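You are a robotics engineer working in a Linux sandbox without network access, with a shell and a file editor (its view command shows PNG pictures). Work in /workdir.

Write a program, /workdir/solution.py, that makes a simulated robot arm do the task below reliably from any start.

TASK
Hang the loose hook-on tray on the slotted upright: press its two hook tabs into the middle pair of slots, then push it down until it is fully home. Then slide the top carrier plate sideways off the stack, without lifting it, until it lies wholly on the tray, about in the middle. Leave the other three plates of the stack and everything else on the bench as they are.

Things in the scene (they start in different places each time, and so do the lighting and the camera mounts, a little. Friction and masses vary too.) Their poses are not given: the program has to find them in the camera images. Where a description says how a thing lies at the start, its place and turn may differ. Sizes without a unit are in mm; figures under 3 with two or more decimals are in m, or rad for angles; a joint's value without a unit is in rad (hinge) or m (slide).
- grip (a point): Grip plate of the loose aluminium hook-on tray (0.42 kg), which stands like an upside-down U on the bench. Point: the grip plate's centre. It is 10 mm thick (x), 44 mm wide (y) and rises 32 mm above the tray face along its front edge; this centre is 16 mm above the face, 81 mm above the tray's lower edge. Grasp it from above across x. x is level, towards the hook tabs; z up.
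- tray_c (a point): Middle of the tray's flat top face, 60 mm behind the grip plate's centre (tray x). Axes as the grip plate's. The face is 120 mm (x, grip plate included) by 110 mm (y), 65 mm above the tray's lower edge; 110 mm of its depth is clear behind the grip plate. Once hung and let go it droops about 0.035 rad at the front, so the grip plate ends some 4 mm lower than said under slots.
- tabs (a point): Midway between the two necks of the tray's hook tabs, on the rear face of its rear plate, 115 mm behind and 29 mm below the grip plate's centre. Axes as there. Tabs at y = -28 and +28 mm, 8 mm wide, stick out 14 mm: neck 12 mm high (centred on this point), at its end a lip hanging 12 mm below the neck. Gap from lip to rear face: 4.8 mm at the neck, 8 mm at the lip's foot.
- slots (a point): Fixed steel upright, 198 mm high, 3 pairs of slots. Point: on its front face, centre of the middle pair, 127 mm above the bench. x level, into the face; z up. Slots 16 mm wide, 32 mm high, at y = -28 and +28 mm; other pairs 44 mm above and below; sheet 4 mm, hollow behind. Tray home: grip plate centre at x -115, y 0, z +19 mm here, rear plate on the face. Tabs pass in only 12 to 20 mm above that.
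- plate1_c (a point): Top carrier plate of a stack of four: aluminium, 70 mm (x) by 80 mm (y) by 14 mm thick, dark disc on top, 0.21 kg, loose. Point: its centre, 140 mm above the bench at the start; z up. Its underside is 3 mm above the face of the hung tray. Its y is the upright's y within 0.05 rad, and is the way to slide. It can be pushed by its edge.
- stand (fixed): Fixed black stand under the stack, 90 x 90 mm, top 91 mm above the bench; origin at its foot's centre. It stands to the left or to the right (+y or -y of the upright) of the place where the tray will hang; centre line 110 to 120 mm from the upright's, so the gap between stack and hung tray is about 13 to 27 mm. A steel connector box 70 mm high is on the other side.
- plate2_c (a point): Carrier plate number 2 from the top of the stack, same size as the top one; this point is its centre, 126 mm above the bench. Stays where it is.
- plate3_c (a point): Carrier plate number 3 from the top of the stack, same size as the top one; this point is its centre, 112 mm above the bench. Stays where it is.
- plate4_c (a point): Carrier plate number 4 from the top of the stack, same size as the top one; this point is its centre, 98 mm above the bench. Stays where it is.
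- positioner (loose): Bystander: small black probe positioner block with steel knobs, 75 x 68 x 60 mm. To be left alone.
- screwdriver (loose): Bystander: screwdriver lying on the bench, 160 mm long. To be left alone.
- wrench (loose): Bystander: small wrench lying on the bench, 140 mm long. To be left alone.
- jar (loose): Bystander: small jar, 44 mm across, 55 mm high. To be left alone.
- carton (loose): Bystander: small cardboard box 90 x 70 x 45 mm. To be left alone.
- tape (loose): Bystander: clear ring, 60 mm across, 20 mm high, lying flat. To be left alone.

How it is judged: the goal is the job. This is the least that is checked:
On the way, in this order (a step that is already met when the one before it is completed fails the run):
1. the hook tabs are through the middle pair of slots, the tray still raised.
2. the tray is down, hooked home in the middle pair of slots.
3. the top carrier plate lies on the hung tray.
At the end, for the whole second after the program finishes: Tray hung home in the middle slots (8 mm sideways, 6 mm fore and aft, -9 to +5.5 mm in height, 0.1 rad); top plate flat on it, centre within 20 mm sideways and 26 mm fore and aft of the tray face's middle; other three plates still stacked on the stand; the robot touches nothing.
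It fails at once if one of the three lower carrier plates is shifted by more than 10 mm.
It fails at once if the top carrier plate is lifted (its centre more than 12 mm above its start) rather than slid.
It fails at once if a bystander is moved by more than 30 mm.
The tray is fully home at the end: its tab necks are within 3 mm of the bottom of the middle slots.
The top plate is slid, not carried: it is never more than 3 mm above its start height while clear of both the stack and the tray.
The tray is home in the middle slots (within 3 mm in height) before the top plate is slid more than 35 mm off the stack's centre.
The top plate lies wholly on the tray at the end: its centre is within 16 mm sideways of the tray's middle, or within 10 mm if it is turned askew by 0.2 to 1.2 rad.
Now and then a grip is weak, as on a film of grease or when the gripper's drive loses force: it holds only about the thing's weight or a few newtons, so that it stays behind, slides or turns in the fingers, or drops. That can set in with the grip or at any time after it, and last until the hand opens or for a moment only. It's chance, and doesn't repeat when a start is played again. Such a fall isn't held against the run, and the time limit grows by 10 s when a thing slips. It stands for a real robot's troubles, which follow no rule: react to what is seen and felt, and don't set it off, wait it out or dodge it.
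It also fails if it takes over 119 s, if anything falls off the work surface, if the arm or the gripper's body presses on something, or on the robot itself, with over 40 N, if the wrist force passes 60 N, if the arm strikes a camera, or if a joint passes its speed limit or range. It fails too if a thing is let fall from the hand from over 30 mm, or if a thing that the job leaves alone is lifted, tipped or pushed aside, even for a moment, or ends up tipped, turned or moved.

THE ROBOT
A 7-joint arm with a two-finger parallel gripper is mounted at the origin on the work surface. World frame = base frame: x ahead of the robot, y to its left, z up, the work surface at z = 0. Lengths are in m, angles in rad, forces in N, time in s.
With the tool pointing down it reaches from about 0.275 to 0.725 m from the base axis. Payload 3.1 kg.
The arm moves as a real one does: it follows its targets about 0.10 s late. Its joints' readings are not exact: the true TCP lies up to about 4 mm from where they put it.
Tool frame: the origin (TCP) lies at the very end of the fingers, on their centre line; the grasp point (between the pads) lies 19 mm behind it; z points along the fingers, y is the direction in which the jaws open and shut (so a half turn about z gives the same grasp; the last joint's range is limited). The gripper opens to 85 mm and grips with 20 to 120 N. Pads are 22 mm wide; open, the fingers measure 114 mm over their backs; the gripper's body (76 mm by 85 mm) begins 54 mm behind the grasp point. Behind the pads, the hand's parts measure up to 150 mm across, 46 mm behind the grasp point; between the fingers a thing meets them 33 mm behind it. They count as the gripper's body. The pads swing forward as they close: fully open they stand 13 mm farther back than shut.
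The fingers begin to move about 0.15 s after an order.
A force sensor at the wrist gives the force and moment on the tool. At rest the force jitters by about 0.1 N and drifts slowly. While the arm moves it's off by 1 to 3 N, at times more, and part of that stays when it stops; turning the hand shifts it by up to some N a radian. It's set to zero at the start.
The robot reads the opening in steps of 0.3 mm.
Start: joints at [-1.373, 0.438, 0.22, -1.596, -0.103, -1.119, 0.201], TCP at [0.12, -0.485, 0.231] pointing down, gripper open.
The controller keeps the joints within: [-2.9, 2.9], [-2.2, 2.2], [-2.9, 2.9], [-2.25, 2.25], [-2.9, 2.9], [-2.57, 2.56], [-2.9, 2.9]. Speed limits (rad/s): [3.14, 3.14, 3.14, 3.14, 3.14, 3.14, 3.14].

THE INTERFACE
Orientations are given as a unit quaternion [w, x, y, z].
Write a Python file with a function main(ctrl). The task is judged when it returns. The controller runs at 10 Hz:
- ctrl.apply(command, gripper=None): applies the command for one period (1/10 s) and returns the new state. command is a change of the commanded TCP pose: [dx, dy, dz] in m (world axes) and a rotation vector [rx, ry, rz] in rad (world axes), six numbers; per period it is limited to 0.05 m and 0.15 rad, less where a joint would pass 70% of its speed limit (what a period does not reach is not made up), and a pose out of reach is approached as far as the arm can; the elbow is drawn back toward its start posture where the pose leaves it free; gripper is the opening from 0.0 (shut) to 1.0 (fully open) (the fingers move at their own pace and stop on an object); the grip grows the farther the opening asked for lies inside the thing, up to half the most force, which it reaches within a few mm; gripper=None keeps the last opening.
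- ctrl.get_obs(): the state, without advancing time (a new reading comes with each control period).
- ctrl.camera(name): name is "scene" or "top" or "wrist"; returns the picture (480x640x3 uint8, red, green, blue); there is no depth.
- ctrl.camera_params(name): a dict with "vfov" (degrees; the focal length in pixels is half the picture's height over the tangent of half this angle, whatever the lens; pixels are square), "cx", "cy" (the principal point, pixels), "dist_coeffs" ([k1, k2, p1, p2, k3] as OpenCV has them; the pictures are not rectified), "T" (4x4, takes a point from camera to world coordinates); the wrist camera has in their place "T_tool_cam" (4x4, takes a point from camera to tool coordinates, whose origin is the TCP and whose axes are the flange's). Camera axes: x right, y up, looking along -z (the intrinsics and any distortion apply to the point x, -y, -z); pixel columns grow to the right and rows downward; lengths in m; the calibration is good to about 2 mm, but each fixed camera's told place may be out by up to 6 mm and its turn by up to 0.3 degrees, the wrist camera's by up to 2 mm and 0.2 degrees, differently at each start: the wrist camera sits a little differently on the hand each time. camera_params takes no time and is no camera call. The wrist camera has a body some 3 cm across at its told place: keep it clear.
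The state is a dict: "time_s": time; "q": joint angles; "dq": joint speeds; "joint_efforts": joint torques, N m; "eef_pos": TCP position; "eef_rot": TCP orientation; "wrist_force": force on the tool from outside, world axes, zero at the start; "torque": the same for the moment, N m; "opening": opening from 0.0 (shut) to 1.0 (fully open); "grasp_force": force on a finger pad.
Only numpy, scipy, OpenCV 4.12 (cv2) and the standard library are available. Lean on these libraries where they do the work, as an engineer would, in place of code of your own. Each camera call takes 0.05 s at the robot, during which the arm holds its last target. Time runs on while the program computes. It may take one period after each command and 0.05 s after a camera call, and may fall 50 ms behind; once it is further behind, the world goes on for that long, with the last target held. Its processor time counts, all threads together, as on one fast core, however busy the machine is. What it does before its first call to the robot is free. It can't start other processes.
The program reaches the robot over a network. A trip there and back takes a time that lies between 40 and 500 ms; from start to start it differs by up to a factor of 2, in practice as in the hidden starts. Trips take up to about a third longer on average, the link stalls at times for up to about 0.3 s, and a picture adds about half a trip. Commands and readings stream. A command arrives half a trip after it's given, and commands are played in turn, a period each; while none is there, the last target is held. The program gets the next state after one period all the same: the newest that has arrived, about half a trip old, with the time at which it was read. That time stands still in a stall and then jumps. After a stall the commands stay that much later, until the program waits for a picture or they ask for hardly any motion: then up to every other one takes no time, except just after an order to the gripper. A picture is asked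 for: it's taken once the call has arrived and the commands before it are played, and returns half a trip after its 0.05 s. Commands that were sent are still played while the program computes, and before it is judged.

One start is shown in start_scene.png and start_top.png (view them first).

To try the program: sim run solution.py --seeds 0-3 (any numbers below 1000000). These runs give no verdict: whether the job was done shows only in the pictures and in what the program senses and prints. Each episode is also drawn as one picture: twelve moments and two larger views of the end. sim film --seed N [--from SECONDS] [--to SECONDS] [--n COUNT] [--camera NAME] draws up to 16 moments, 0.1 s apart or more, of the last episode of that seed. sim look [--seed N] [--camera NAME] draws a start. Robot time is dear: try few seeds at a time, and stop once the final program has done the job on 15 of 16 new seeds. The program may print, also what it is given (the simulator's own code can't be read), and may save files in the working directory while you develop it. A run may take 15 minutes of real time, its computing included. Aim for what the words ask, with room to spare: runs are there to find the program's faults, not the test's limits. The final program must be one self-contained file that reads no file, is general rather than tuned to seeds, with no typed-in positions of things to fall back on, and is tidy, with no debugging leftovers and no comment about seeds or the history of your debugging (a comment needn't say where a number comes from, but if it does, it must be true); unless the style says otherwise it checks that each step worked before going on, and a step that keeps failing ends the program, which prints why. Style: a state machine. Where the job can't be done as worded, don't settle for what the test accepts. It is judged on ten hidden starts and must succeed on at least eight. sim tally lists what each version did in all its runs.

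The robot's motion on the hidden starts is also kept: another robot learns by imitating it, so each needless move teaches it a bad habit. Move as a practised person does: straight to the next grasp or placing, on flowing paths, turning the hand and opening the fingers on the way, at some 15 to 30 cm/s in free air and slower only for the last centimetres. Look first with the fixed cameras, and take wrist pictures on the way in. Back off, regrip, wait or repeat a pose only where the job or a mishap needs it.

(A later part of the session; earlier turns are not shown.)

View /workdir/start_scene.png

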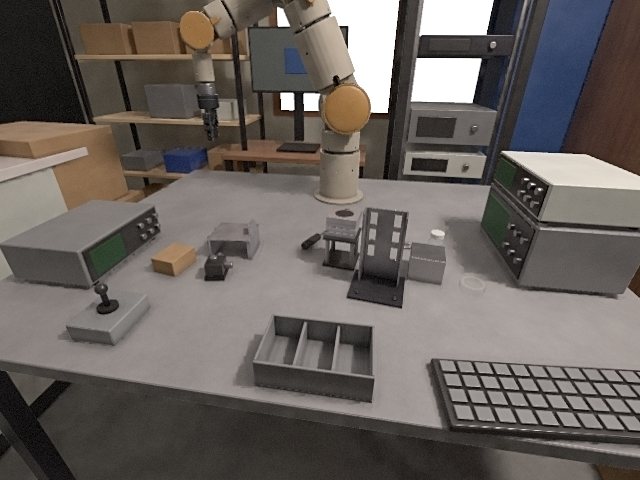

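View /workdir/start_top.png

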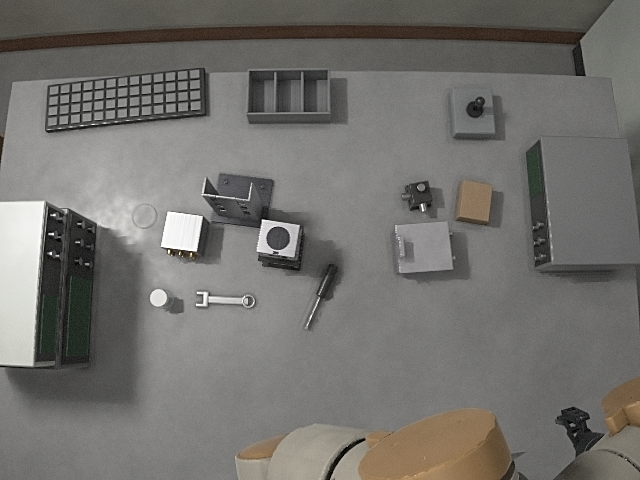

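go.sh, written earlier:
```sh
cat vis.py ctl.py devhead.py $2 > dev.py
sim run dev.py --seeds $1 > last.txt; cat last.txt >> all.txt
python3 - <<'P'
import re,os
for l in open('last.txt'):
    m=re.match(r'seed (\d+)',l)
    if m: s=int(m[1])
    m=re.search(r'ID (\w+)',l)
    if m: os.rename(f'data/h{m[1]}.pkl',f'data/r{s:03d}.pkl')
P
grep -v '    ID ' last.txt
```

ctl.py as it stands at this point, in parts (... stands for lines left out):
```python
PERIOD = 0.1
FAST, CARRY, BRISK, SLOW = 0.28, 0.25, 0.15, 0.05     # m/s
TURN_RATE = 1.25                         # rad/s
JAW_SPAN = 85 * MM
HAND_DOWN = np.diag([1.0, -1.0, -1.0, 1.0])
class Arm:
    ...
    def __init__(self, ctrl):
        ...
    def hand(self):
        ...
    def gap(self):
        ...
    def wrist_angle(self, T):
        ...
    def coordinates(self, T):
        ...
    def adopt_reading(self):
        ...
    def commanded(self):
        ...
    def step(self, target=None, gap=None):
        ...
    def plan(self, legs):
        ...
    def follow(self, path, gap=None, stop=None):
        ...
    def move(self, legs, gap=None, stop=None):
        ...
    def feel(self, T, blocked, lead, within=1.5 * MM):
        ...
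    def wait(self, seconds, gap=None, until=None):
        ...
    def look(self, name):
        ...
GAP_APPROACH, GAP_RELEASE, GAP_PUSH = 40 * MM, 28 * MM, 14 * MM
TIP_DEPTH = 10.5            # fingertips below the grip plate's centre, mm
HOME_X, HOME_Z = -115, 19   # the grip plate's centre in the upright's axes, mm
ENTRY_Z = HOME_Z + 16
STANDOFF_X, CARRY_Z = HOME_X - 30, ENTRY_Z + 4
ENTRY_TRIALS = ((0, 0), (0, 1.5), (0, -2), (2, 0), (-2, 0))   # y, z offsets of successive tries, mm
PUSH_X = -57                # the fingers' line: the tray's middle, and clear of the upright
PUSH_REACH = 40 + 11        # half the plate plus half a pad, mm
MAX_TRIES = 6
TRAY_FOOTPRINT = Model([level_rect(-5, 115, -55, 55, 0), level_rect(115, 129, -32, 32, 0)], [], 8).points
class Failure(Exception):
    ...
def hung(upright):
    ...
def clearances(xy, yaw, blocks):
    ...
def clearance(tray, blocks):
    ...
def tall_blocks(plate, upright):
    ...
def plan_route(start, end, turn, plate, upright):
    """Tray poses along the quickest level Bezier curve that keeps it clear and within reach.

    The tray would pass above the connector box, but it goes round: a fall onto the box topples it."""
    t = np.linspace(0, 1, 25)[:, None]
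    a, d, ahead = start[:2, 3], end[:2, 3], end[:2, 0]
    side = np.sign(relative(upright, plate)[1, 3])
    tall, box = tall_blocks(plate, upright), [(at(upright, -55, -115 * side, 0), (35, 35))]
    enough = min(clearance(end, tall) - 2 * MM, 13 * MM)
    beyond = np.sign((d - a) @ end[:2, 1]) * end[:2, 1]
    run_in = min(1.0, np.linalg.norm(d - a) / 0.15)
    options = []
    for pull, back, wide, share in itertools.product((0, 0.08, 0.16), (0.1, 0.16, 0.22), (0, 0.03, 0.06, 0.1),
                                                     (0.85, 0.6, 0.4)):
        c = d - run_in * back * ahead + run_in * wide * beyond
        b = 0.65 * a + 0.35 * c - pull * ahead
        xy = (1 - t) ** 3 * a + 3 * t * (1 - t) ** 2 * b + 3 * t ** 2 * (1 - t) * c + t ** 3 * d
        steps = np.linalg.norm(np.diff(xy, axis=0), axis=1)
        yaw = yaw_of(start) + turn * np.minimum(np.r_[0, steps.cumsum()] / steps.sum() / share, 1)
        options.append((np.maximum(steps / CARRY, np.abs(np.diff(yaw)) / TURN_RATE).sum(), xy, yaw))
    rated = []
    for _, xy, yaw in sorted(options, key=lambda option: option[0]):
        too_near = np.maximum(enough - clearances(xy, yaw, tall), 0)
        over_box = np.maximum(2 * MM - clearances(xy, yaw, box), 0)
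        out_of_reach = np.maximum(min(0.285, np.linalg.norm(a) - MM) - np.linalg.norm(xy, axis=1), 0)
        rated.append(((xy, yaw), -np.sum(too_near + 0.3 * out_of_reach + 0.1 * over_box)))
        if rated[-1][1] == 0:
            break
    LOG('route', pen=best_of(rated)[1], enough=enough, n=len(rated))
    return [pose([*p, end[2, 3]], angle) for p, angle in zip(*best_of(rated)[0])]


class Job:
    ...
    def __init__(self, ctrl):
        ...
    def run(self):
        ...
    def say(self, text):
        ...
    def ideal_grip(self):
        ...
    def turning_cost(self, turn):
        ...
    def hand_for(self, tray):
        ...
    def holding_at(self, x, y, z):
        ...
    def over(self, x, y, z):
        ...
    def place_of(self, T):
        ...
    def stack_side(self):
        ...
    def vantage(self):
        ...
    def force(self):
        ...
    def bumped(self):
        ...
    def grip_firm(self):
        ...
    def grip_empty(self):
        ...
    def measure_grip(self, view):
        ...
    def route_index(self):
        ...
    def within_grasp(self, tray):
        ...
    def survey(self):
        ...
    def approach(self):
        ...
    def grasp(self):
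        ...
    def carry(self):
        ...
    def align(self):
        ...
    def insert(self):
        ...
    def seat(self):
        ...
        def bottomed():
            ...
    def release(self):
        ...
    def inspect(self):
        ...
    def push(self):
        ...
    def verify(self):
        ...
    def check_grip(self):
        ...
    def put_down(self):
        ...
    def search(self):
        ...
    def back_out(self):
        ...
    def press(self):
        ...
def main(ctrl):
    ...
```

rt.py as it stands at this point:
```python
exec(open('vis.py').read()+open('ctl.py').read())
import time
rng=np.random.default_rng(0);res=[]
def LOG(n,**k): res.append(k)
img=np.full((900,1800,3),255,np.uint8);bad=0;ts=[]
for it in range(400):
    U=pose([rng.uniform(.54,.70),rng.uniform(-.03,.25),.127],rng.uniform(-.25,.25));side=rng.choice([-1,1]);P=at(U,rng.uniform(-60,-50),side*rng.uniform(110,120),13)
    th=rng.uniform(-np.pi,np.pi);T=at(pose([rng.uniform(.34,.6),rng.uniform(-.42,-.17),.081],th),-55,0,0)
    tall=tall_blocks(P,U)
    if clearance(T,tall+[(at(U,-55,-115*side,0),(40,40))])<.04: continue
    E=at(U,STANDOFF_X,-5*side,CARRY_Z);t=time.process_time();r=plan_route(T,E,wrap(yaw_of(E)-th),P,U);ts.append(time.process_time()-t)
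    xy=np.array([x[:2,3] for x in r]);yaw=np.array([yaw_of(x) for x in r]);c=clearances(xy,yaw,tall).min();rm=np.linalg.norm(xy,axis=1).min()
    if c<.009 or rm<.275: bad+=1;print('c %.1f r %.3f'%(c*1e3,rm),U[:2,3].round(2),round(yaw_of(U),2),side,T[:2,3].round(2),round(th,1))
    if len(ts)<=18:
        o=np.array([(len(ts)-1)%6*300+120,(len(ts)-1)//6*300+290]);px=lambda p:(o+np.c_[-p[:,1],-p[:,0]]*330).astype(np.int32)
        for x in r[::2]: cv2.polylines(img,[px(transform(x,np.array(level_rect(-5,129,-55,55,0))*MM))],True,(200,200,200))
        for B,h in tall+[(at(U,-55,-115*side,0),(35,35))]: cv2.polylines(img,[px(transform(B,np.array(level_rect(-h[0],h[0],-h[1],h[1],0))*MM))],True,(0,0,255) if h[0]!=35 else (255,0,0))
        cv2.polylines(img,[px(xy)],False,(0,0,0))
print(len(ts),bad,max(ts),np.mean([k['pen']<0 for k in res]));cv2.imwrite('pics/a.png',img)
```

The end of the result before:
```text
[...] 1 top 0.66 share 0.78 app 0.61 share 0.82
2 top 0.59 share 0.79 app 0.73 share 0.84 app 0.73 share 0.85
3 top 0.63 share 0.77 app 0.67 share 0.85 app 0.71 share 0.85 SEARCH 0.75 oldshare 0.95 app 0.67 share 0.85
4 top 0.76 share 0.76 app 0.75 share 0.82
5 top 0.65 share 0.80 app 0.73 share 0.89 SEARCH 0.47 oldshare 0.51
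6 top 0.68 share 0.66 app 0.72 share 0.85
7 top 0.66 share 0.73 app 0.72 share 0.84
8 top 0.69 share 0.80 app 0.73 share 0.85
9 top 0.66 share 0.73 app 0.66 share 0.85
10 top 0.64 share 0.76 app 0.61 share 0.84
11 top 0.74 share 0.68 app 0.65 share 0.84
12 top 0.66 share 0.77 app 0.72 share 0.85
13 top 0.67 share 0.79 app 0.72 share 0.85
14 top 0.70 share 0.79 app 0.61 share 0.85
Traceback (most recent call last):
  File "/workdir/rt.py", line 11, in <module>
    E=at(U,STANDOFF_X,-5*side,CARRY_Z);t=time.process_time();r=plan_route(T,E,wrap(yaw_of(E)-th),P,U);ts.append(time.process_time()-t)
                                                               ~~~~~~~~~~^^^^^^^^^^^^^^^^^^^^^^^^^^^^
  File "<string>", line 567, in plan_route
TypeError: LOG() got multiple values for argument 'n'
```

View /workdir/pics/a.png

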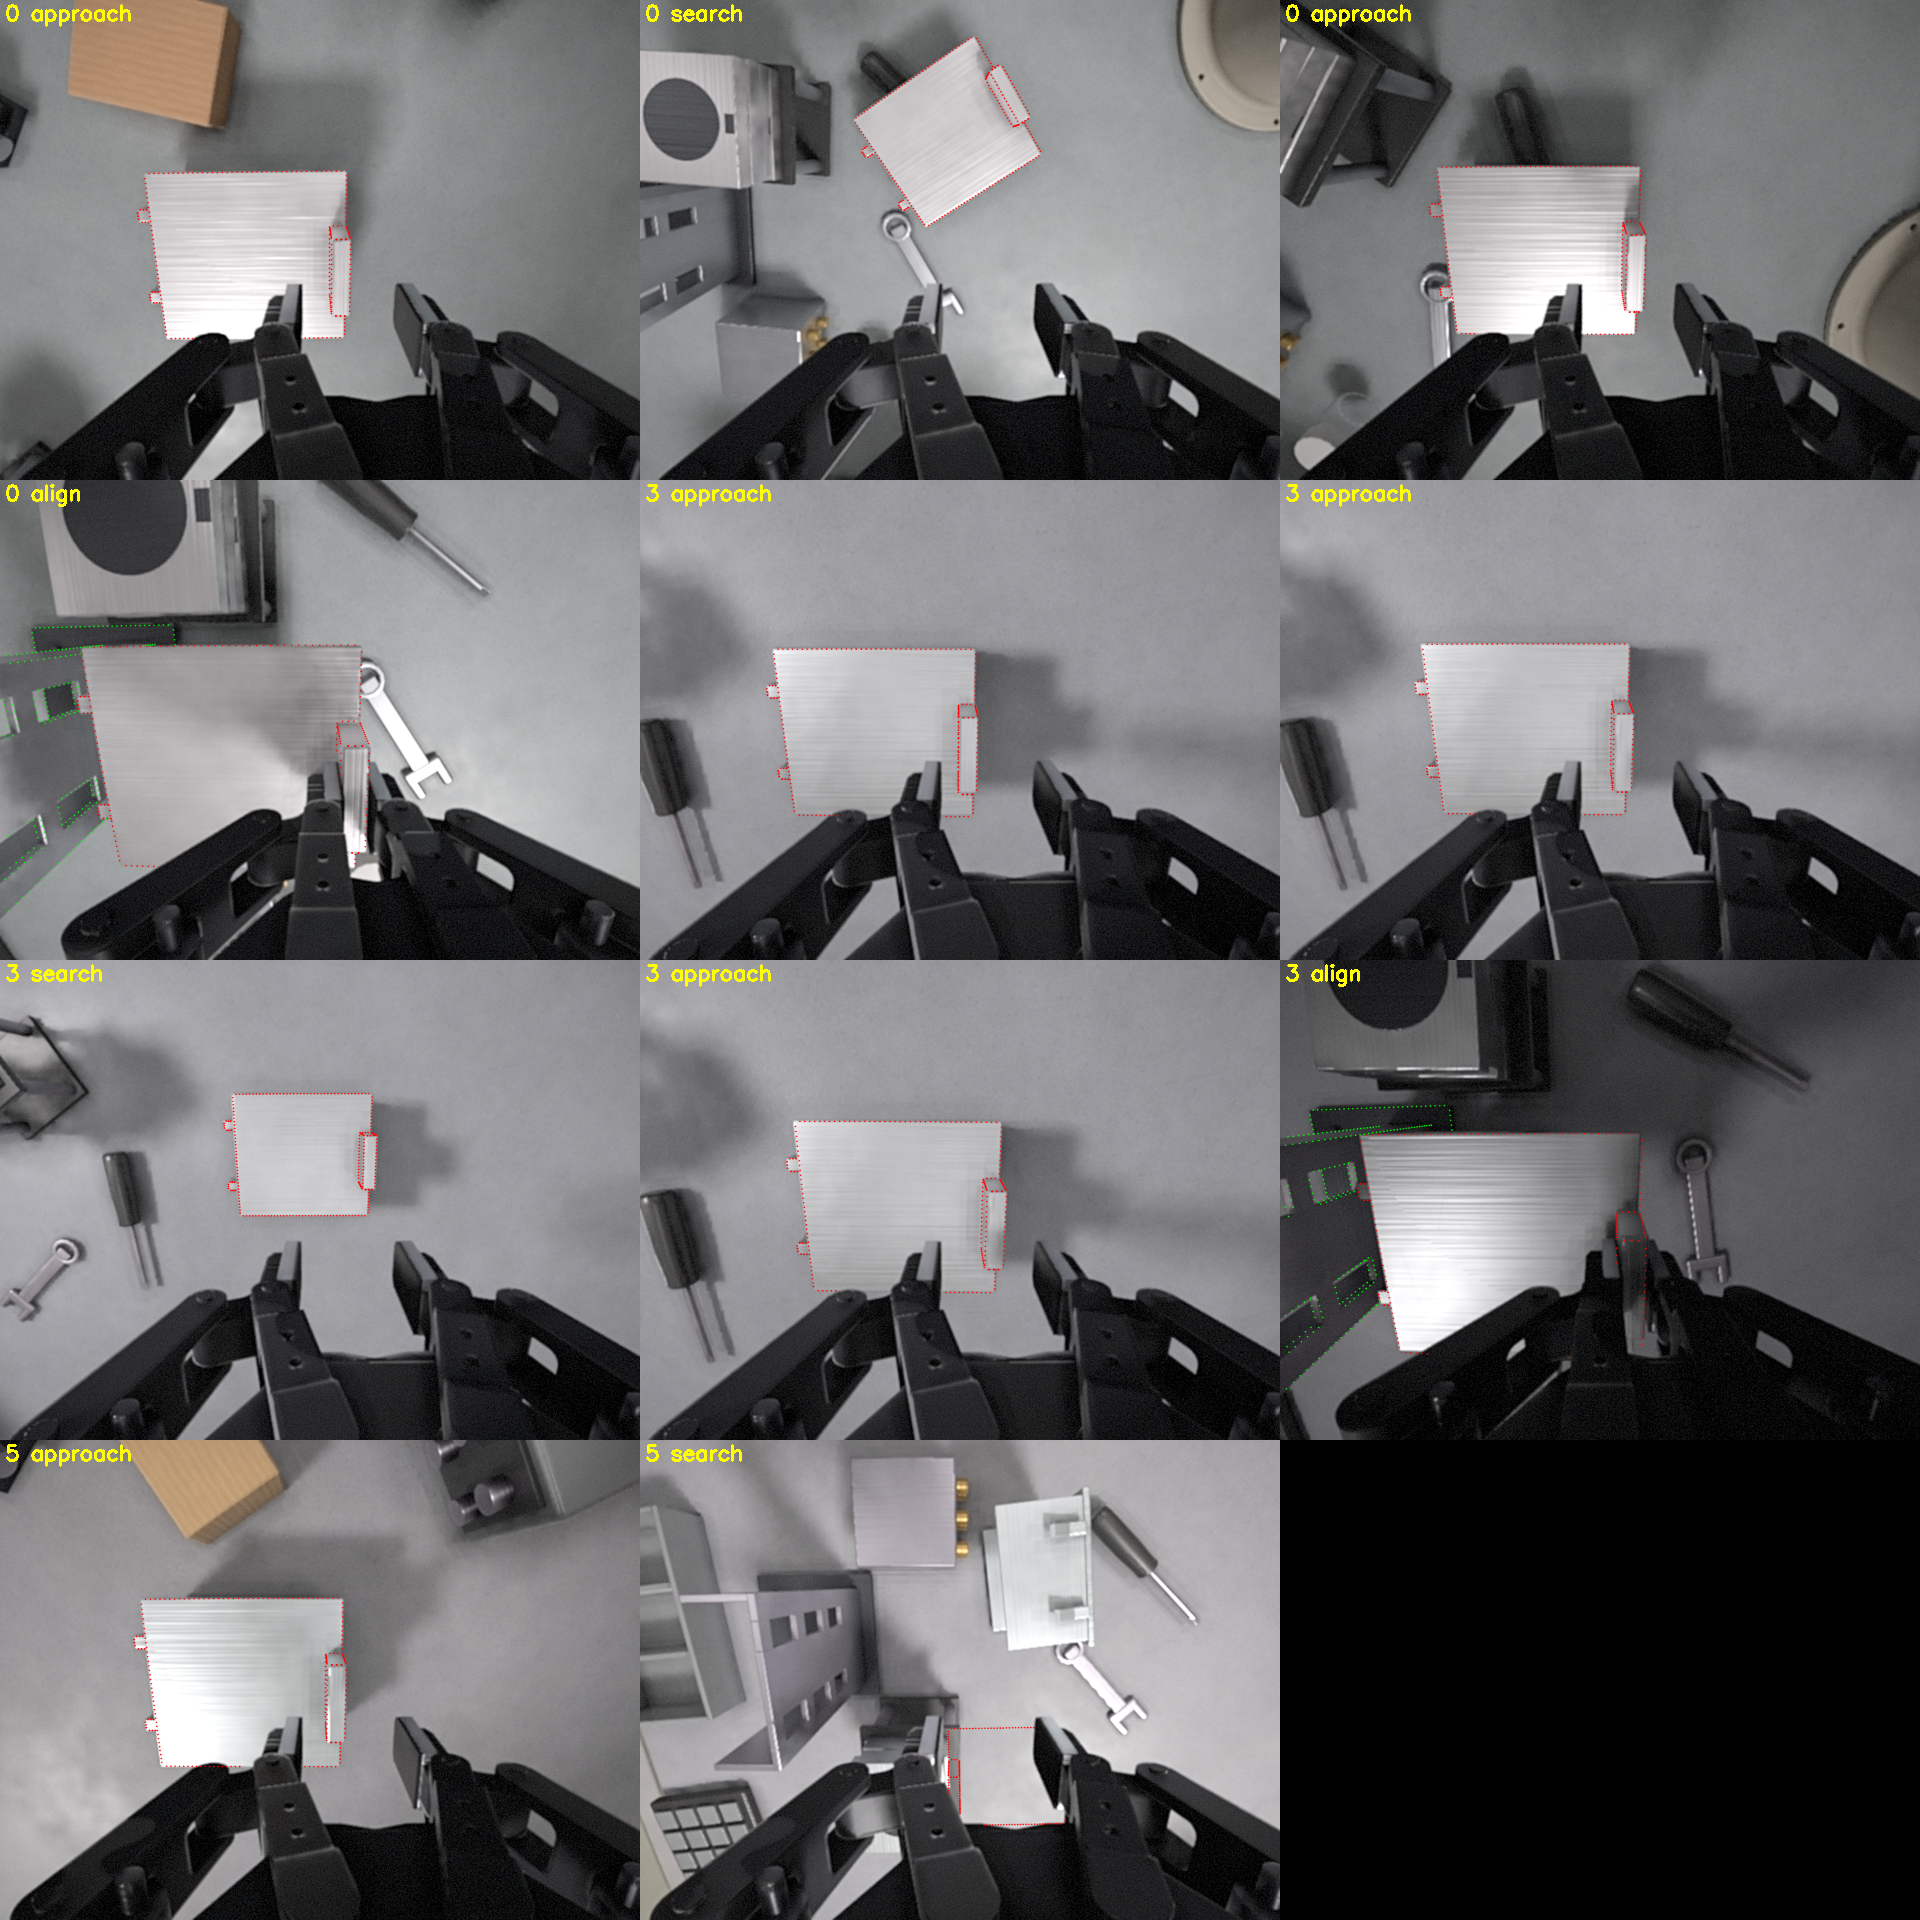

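```bash
cd /workdir; sed -i 's|T) / 0.45)|T) / 0.65)|' vis.py; sed -i 's/def LOG(n,/def LOG(nm,/' rt.py; OMP_NUM_THREADS=1 python3 rt.py
```

View /workdir/pics/a.png

```text
c 1.7 r 0.292 [ 0.56 -0.01] -0.21 -1 [ 0.54 -0.29] -2.1
c 8.9 r 0.326 [0.6 0.1] -0.14 -1 [ 0.57 -0.26] -1.4
c 8.2 r 0.329 [0.62 0.01] -0.07 -1 [ 0.54 -0.28] -0.5
c 0.0 r 0.320 [0.58 0.03] 0.06 -1 [ 0.61 -0.32] 2.4
c 0.0 r 0.367 [0.63 0.02] -0.21 -1 [ 0.64 -0.22] -2.5
c 1.2 r 0.286 [ 0.57 -0.01] -0.16 -1 [ 0.49 -0.33] 2.1
c 0.0 r 0.366 [0.58 0.25] -0.23 -1 [ 0.61 -0.2 ] 2.7
c 0.0 r 0.318 [0.55 0.18] -0.14 -1 [ 0.61 -0.22] -1.9
c 8.0 r 0.296 [0.54 0.24] -0.14 -1 [ 0.55 -0.33] -1.1
c 0.0 r 0.318 [0.56 0.23] -0.25 -1 [ 0.52 -0.23] -0.2
c 5.3 r 0.316 [0.58 0.12] -0.24 -1 [ 0.55 -0.32] -1.2
c 8.9 r 0.297 [0.55 0.13] -0.05 -1 [ 0.32 -0.34] -0.2
c 1.4 r 0.283 [0.55 0.04] -0.18 -1 [ 0.54 -0.38] 0.7
c 0.0 r 0.315 [ 0.58 -0.03] -0.21 -1 [ 0.55 -0.43] 0.9
c 0.0 r 0.297 [0.56 0.07] -0.05 -1 [ 0.57 -0.15] -1.9
376 15 0.03494105699999994 0.06382978723404255
```

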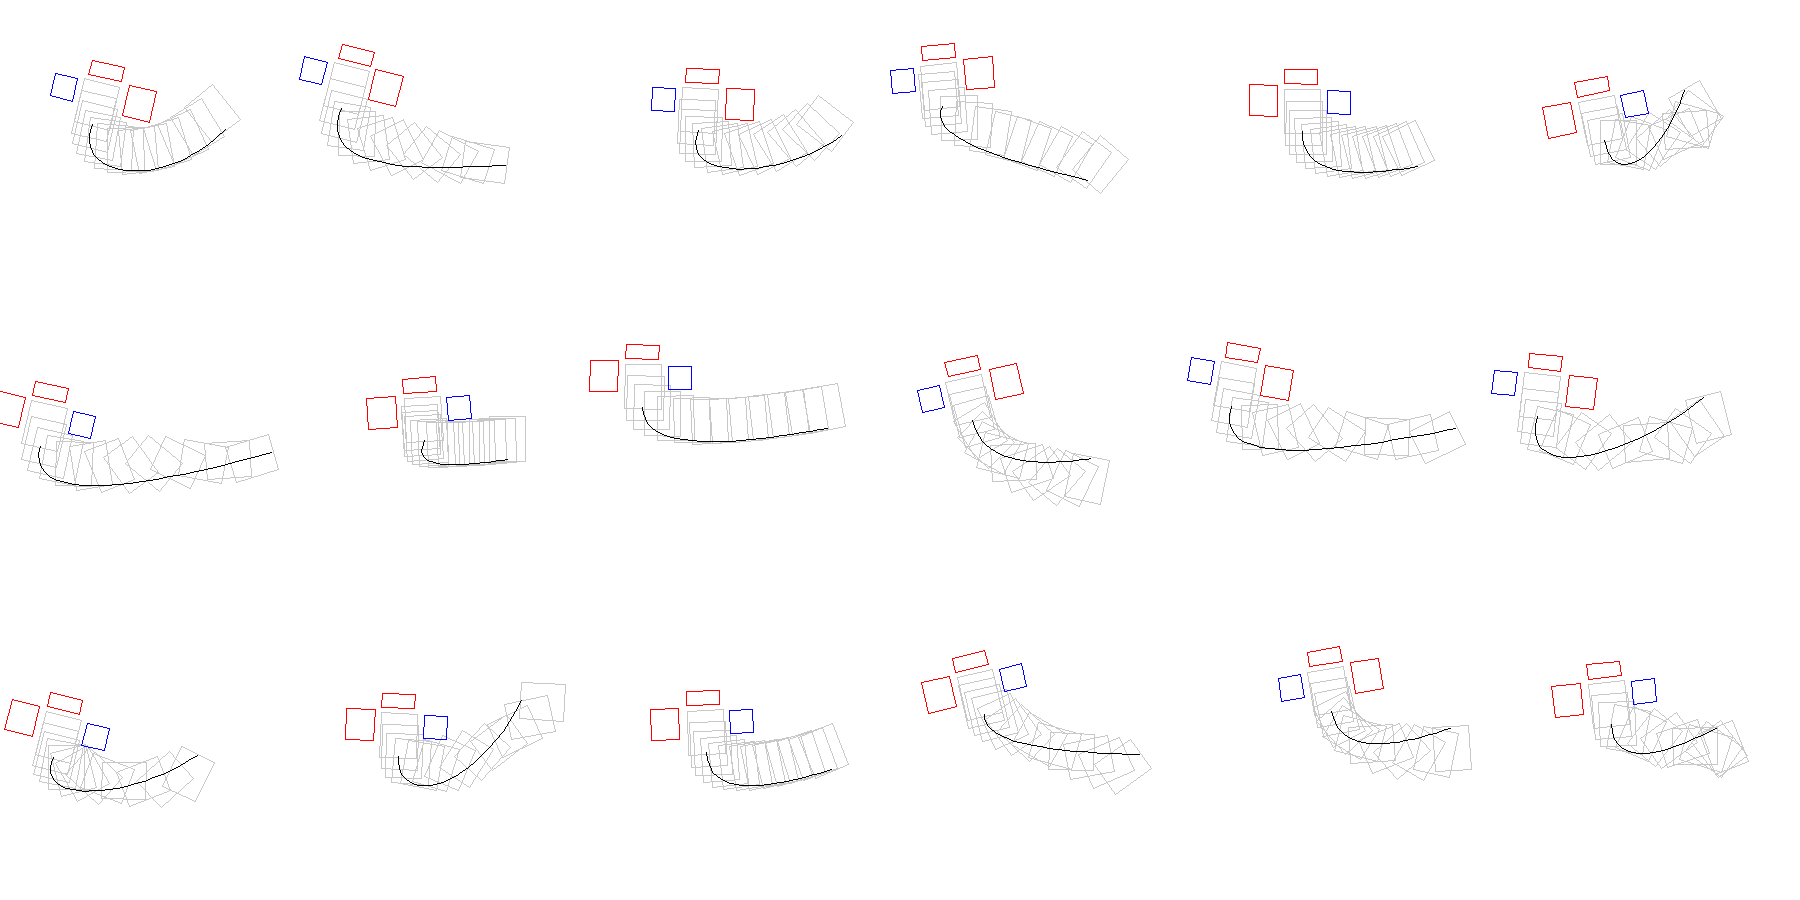

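```bash
cd /workdir; python3 - <<'E'
s=open('ctl.py').read()
s=s.replace('''    for pull, back, wide, share in itertools.product((0, 0.08, 0.16), (0.1, 0.16, 0.22), (0, 0.03, 0.06, 0.1),
                                                     (0.85, 0.6, 0.4)):''','''    for pull, back, wide, share in itertools.product((0, 0.06, 0.12, 0.18, 0.25, 0.32), (0.1, 0.14, 0.18, 0.22, 0.26),
                                                     (0, 0.03, 0.06, 0.1), (0.85, 0.6, 0.4)):''')
s=s.replace("min(0.285, np.linalg.norm(a) - MM)","min(0.28, np.linalg.norm(a) - MM)")
s=s.replace('''    LOG('route', pen=best_of(rated)[1], enough=enough, n=len(rated))
    return [pose([*p, end[2, 3]], angle) for p, angle in zip(*best_of(rated)[0])]''','''    xy, yaw = best_of(rated)[0]
    LOG('route', pen=best_of(rated)[1], enough=enough, n=len(rated))
    if clearances(xy, yaw, tall).min() < min(4 * MM, clearance(start, tall) / 2):
        raise Failure("there is no clear way round the stack")
    return [pose([*p, end[2, 3]], angle) for p, angle in zip(xy, yaw)]''')
open('ctl.py','w').write(s)
s=open('rt.py').read()
s=s.replace("t=time.process_time();r=plan_route(T,E,wrap(yaw_of(E)-th),P,U);ts","t=time.process_time()\n    try: r=plan_route(T,E,wrap(yaw_of(E)-th),P,U)\n    except Failure: print('none',U[:2,3].round(2),side,T[:2,3].round(2),th);continue\n    ts").replace("range(400)","range(1000)")
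open('rt.py','w').write(s)
E
OMP_NUM_THREADS=1 python3 rt.py
cat > f2.py <<'E'

# dev only: emulate faults, chosen by the start's camera pose
_ap=_W.apply; _S={'n':None,'done':False,'mode':('none',-9)}
def _apply(s,cmd,g=None):
    mode,k=_S['mode']
    if g==0.0 and _S['n'] is None: _S['n']=0
    if _S['n'] is not None and not _S['done'] and k>0:
        if g is not None and g>0.2: _S['done']=True
        else:
            if _S['n']>0 or np.abs(cmd[:3]).max()>3e-4: _S['n']+=1
            if _S['n']==k: g={'drop':0.2,'weak':0.119,'blip':0.119}[mode];print('FAULT',mode,k)
            if _S['n']==k+4 and mode!='weak': g=0.0
    return _ap(s,cmd,g)
_W.apply=_apply
_m2=main
def main(ctrl):
    T=ctrl.camera_params('top')['T'];x=(round(T[0,3],3),round(T[1,3],3))
    if x==(.326,.007): _S['mode']=('drop',29)       # seed 5
    if x==(.316,-.005): _S['mode']=('weak',18)      # seed 1
    if x==(.353,-.019):                             # seed 6: miss the slots, then short push
        global ENTRY_TRIALS
        ENTRY_TRIALS=((7,0),(0,-7),(0,0))
        p=Job.push
        def push(self):
            global PUSH_REACH
            PUSH_REACH=75 if self.tries['push']==1 else 51
            return p(self)
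        Job.push=push
    if x==(.313,-.015):                             # seed 7: let go while raised, force a press
        def seat(self): return self.release
        Job.seat=seat
        i=Job.inspect
        def inspect(self):
            n=i(self);return self.press if self.tries['inspect']==1 and n==self.push else n
        Job.inspect=inspect
    _m2(ctrl)
E
(bash go.sh 1,5,6,7 f2.py || true) | cut -c1-220 | grep -v 'survey\|route'
```

```text
c 14.1 r 0.273 [ 0.57 -0.01] -0.16 -1 [ 0.49 -0.33] 2.1
none [0.56 0.07] -1 [ 0.57 -0.15] -1.9392509639264193
c 9.4 r 0.268 [0.54 0.11] -0.19 -1 [ 0.43 -0.42] 1.4
c 12.8 r 0.272 [ 0.55 -0.02] -0.03 -1 [ 0.52 -0.34] 0.2
none [0.55 0.02] -1 [ 0.6  -0.41] 1.8931279332284863
c 9.2 r 0.274 [0.55 0.01] -0.1 -1 [ 0.61 -0.41] 2.0
c 14.4 r 0.269 [0.54 0.13] -0.01 -1 [ 0.49 -0.23] 2.0
none [0.55 0.03] -1 [ 0.54 -0.27] -0.25674415628946257
942 5 0.11196999599999913 0.015873015873015872
seed 1: ran (38.78 s, 1.23 s of it while the program computed)
  peaks (forces smoothed over 0.04 s; joint_speed as a share of its limit): {'wrist_N': 13.2, 'joint_speed': 0.27}
  printed:
      1.4 s  approach
         approach s=0.604 d=[ 8.9  6.7 -0.7][ 0.    -0.     0.003] turn=1.571
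      5.1 s  grasp
      7.2 s  carry
    FAULT weak 18
      9.7 s  check_grip
     10.0 s  put_down
     15.5 s  approach
         approach s=0.651 d=[-3.3 -0.7 -1.2][ 0.     0.    -0.002] turn=1.571
     16.9 s  grasp
     18.8 s  carry
     22.2 s  align
         held s=0.74 slip=[-2.1  0.8  0.9][0.002 0.003 0.001] gap=0.009 f=58.782
         align s=0.592 d=[-1.4  5.5 -0.1][0.003 0.001 0.005]
     23.2 s  insert
         insert f=[ 0.001 -0.147 -0.156] at=[-118.575    0.138   34.636]
     26.1 s  seat
         seat f=[3.257 0.651 9.58 ] at=[-115.585    0.332   16.192]
     29.4 s  release
     30.7 s  inspect
         inspect s=[0.619 0.842 0.702] dU=[ 0.2 -1.9 -0.3][-0.001 -0.001  0.004] tabs=[ -1.4   2.7 -10. ][-0.011 -0.064 -0.007] P=[ -53.5 -120.3   11.3][ 0.001  0.001 -0.028] PUz=[137.667 126.542]
     31.6 s  the necks are seen +0.8 mm from home
     31.6 s  push
     35.4 s  verify
         verify s=[0.861 0.721] P=[-1.  -2.3 -0.7][-0.015 -0.003  0.004] tabs=[-1.   3.3 -9.3][ 0.01  -0.057 -0.004]
     36.3 s  the plate is -1.0 mm (x), -2.3 mm (y) from the tray's middle, turned +0.00 rad
     36.3 s  done
seed 5: ran (33.47 s, 1.39 s of it while the program computed)
  peaks (forces smoothed over 0.04 s; joint_speed as a share of its limit): {'wrist_N': 13.72, 'joint_speed': 0.36}
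  printed:
      1.4 s  approach
         approach s=0.73 d=[ 2.5 -5.2 -2.6][-0.     0.     0.004] turn=-1.571
      4.5 s  grasp
      6.4 s  carry
    FAULT drop 29
     10.0 s  check_grip
     10.3 s  put_down
     10.5 s  search
         search s=0.749 tray=[561.   89.2  80.1][0.    0.    0.017]
     12.2 s  approach
         approach s=0.732 d=[-1.4  1.6 -0.1][0.    0.    0.005] turn=-1.571
     14.2 s  grasp
     16.1 s  carry
     18.0 s  align
         held s=0.694 slip=[ 0.8 -1.5  0.3][-0.003  0.007 -0.004] gap=0.009 f=58.845
         align s=0.585 d=[-1.2  3.7 -1.6][-0.   -0.    0.01]
     18.9 s  insert
         insert f=[ 0.532 -0.158 -0.065] at=[-118.425   -0.057   35.105]
     21.8 s  seat
         seat f=[-8.152  2.28   9.091] at=[-116.622    0.317   19.221]
     24.3 s  release
     25.6 s  inspect
         inspect s=[0.67  0.892 0.664] dU=[-3.1  2.6 -0.5][0.004 0.002 0.   ] tabs=[ -1.9  -0.2 -10.4][ 0.006 -0.052 -0.001] P=[-57.9 113.5  11.2][-0.003 -0.002  0.02 ] PUz=[136.538 124.852]
     26.6 s  the necks are seen +0.5 mm from home
     26.6 s  push
     30.1 s  verify
         verify s=[0.8   0.694] P=[ 0.5  2.5 -2.3][0.012 0.    0.005] tabs=[-0.9 -2.6 -8.6][-0.007 -0.053 -0.007]
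     31.0 s  the plate is +0.5 mm (x), +2.5 mm (y) from the tray's middle, turned +0.01 rad
     31.0 s  done
seed 6: ran (33.97 s, 1.73 s of it while the program computed)
  peaks (forces smoothed over 0.04 s; joint_speed as a share of its limit): {'wrist_N': 14.79, 'joint_speed': 0.37}
  printed:
      0.9 s  approach
         approach s=0.715 d=[5.5 0.7 0.3][-0.    -0.     0.003] turn=-1.571
      4.2 s  grasp
      5.9 s  carry
      8.8 s  align
         held s=0.714 slip=[ 0.6 -0.6  1.3][-0.006  0.    -0.002] gap=0.009 f=59.0
         align s=0.573 d=[1.2 3.2 1.9][ 0.002 -0.001 -0.002]
      9.4 s  insert
         insert f=[-7.121  1.323  0.778] at=[-128.21     8.325   34.449]
     11.4 s  back_out
     12.4 s  align
         held s=0.72 slip=[ 0.6 -0.5  0.8][-0.008 -0.003 -0.   ] gap=0.009 f=59.27
         align s=0.591 d=[-0.9 -1.6 -0.2][ 0.002  0.001 -0.003]
     13.2 s  insert
         insert f=[-6.107  0.616  1.181] at=[-127.274   -0.573   27.662]
     15.1 s  back_out
     16.1 s  align
         held s=0.723 slip=[ 0.6 -0.4  0.6][-0.009 -0.005 -0.001] gap=0.009 f=59.349
         align s=0.596 d=[0.7 1.2 0.4][ 0.001 -0.001  0.001]
     16.8 s  insert
         insert f=[-0.454  0.256  0.491] at=[-118.977   -0.321   34.961]
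     19.5 s  seat
         seat f=[ 1.299 -0.214  9.26 ] at=[-117.209   -0.965   16.154]
     22.4 s  release
     23.7 s  inspect
         inspect s=[0.729 0.803 0.778] dU=[-1.1  0.4 -2.1][-0.001  0.    -0.003] tabs=[ -1.6  -0.9 -10.2][ 0.009 -0.054  0.003] P=[-49.9 115.3  12.4][ 0.     0.    -0.027] PUz=[139.744 127.043]
     24.5 s  the necks are seen +0.2 mm from home
     24.5 s  push
     28.1 s  verify
         verify s=[0.864 0.8  ] P=[ 3.  26.2 -0.4][ 0.004  0.009 -0.004] tabs=[-1.6 -1.3 -8.4][-0.003 -0.054  0.002]
     28.8 s  the plate is +3.0 mm (x), +26.2 mm (y) from the tray's middle, turned -0.00 rad
     28.8 s  push
     31.1 s  verify
         verify s=[0.853 0.823] P=[ 0.8  1.2 -1.3][-0.008  0.006  0.002] tabs=[-1.1 -1.3 -7.9][ 0.002 -0.054  0.001]
     31.9 s  the plate is +0.8 mm (x), +1.2 mm (y) from the tray's middle, turned +0.00 rad
     31.9 s  done
seed 7: ran (25.7 s, 1.22 s of it while the program computed)
  peaks (forces smoothed over 0.04 s; joint_speed as a share of its limit): {'wrist_N': 49.69, 'joint_speed': 0.49}
  printed:
      0.9 s  approach
         approach s=0.72 d=[ 2.5  9.  -0.6][ 0. -0.  0.] turn=-1.571
      3.7 s  grasp
      5.5 s  carry
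      9.5 s  align
         held s=0.722 slip=[ 1.9 -2.5  2. ][ 0.006 -0.001  0.003] gap=0.009 f=58.437
         align s=0.667 d=[-4.6  5.5  0.3][0.007 0.003 0.012]
     10.2 s  insert
         insert f=[-0.015  0.353 -0.01 ] at=[-118.743   -0.094   34.803]
     12.9 s  seat
     12.9 s  release
     13.8 s  inspect
         inspect s=[0.65  0.898 0.688] dU=[-0.3 -0.6 -0.7][ 0.003  0.    -0.001] tabs=[ -1.8  -0.7 -10.7][-0.01  -0.032 -0.008] P=[ -52.9 -116.    13.1][-0.003 -0.     0.008] PUz=[138.727 126.621]
     14.6 s  the necks are seen -0.7 mm from home
     14.6 s  press
     18.1 s  inspect
         inspect s=[0.652 0.895 0.665] dU=[-0.7 -0.   0.3][ 0.001  0.001 -0.002] tabs=[-1.5 -1.  -9.9][-0.012 -0.041 -0.009] P=[ -52.8 -116.1   13.2][-0.004 -0.001  0.008] PUz=[139.047 126.921]
     18.8 s  the necks are seen -0.0 mm from home
     18.8 s  push
     22.9 s  verify
         verify s=[0.86 0.67] P=[2.5 1.2 0. ][-0.001 -0.007  0.011] tabs=[ -1.8  -1.7 -12.1][-0.017 -0.039 -0.006]
     23.6 s  the plate is +2.5 mm (x), +1.2 mm (y) from the tray's middle, turned +0.01 rad
     23.6 s  done
seed 1 drawn, picture: /workdir/pics/film_48_1.png
seed 5 drawn, picture: /workdir/pics/film_48_5.png
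seed 6 drawn, picture: /workdir/pics/film_48_6.png
seed 7 drawn, picture: /workdir/pics/film_48_7.png
4 run
```

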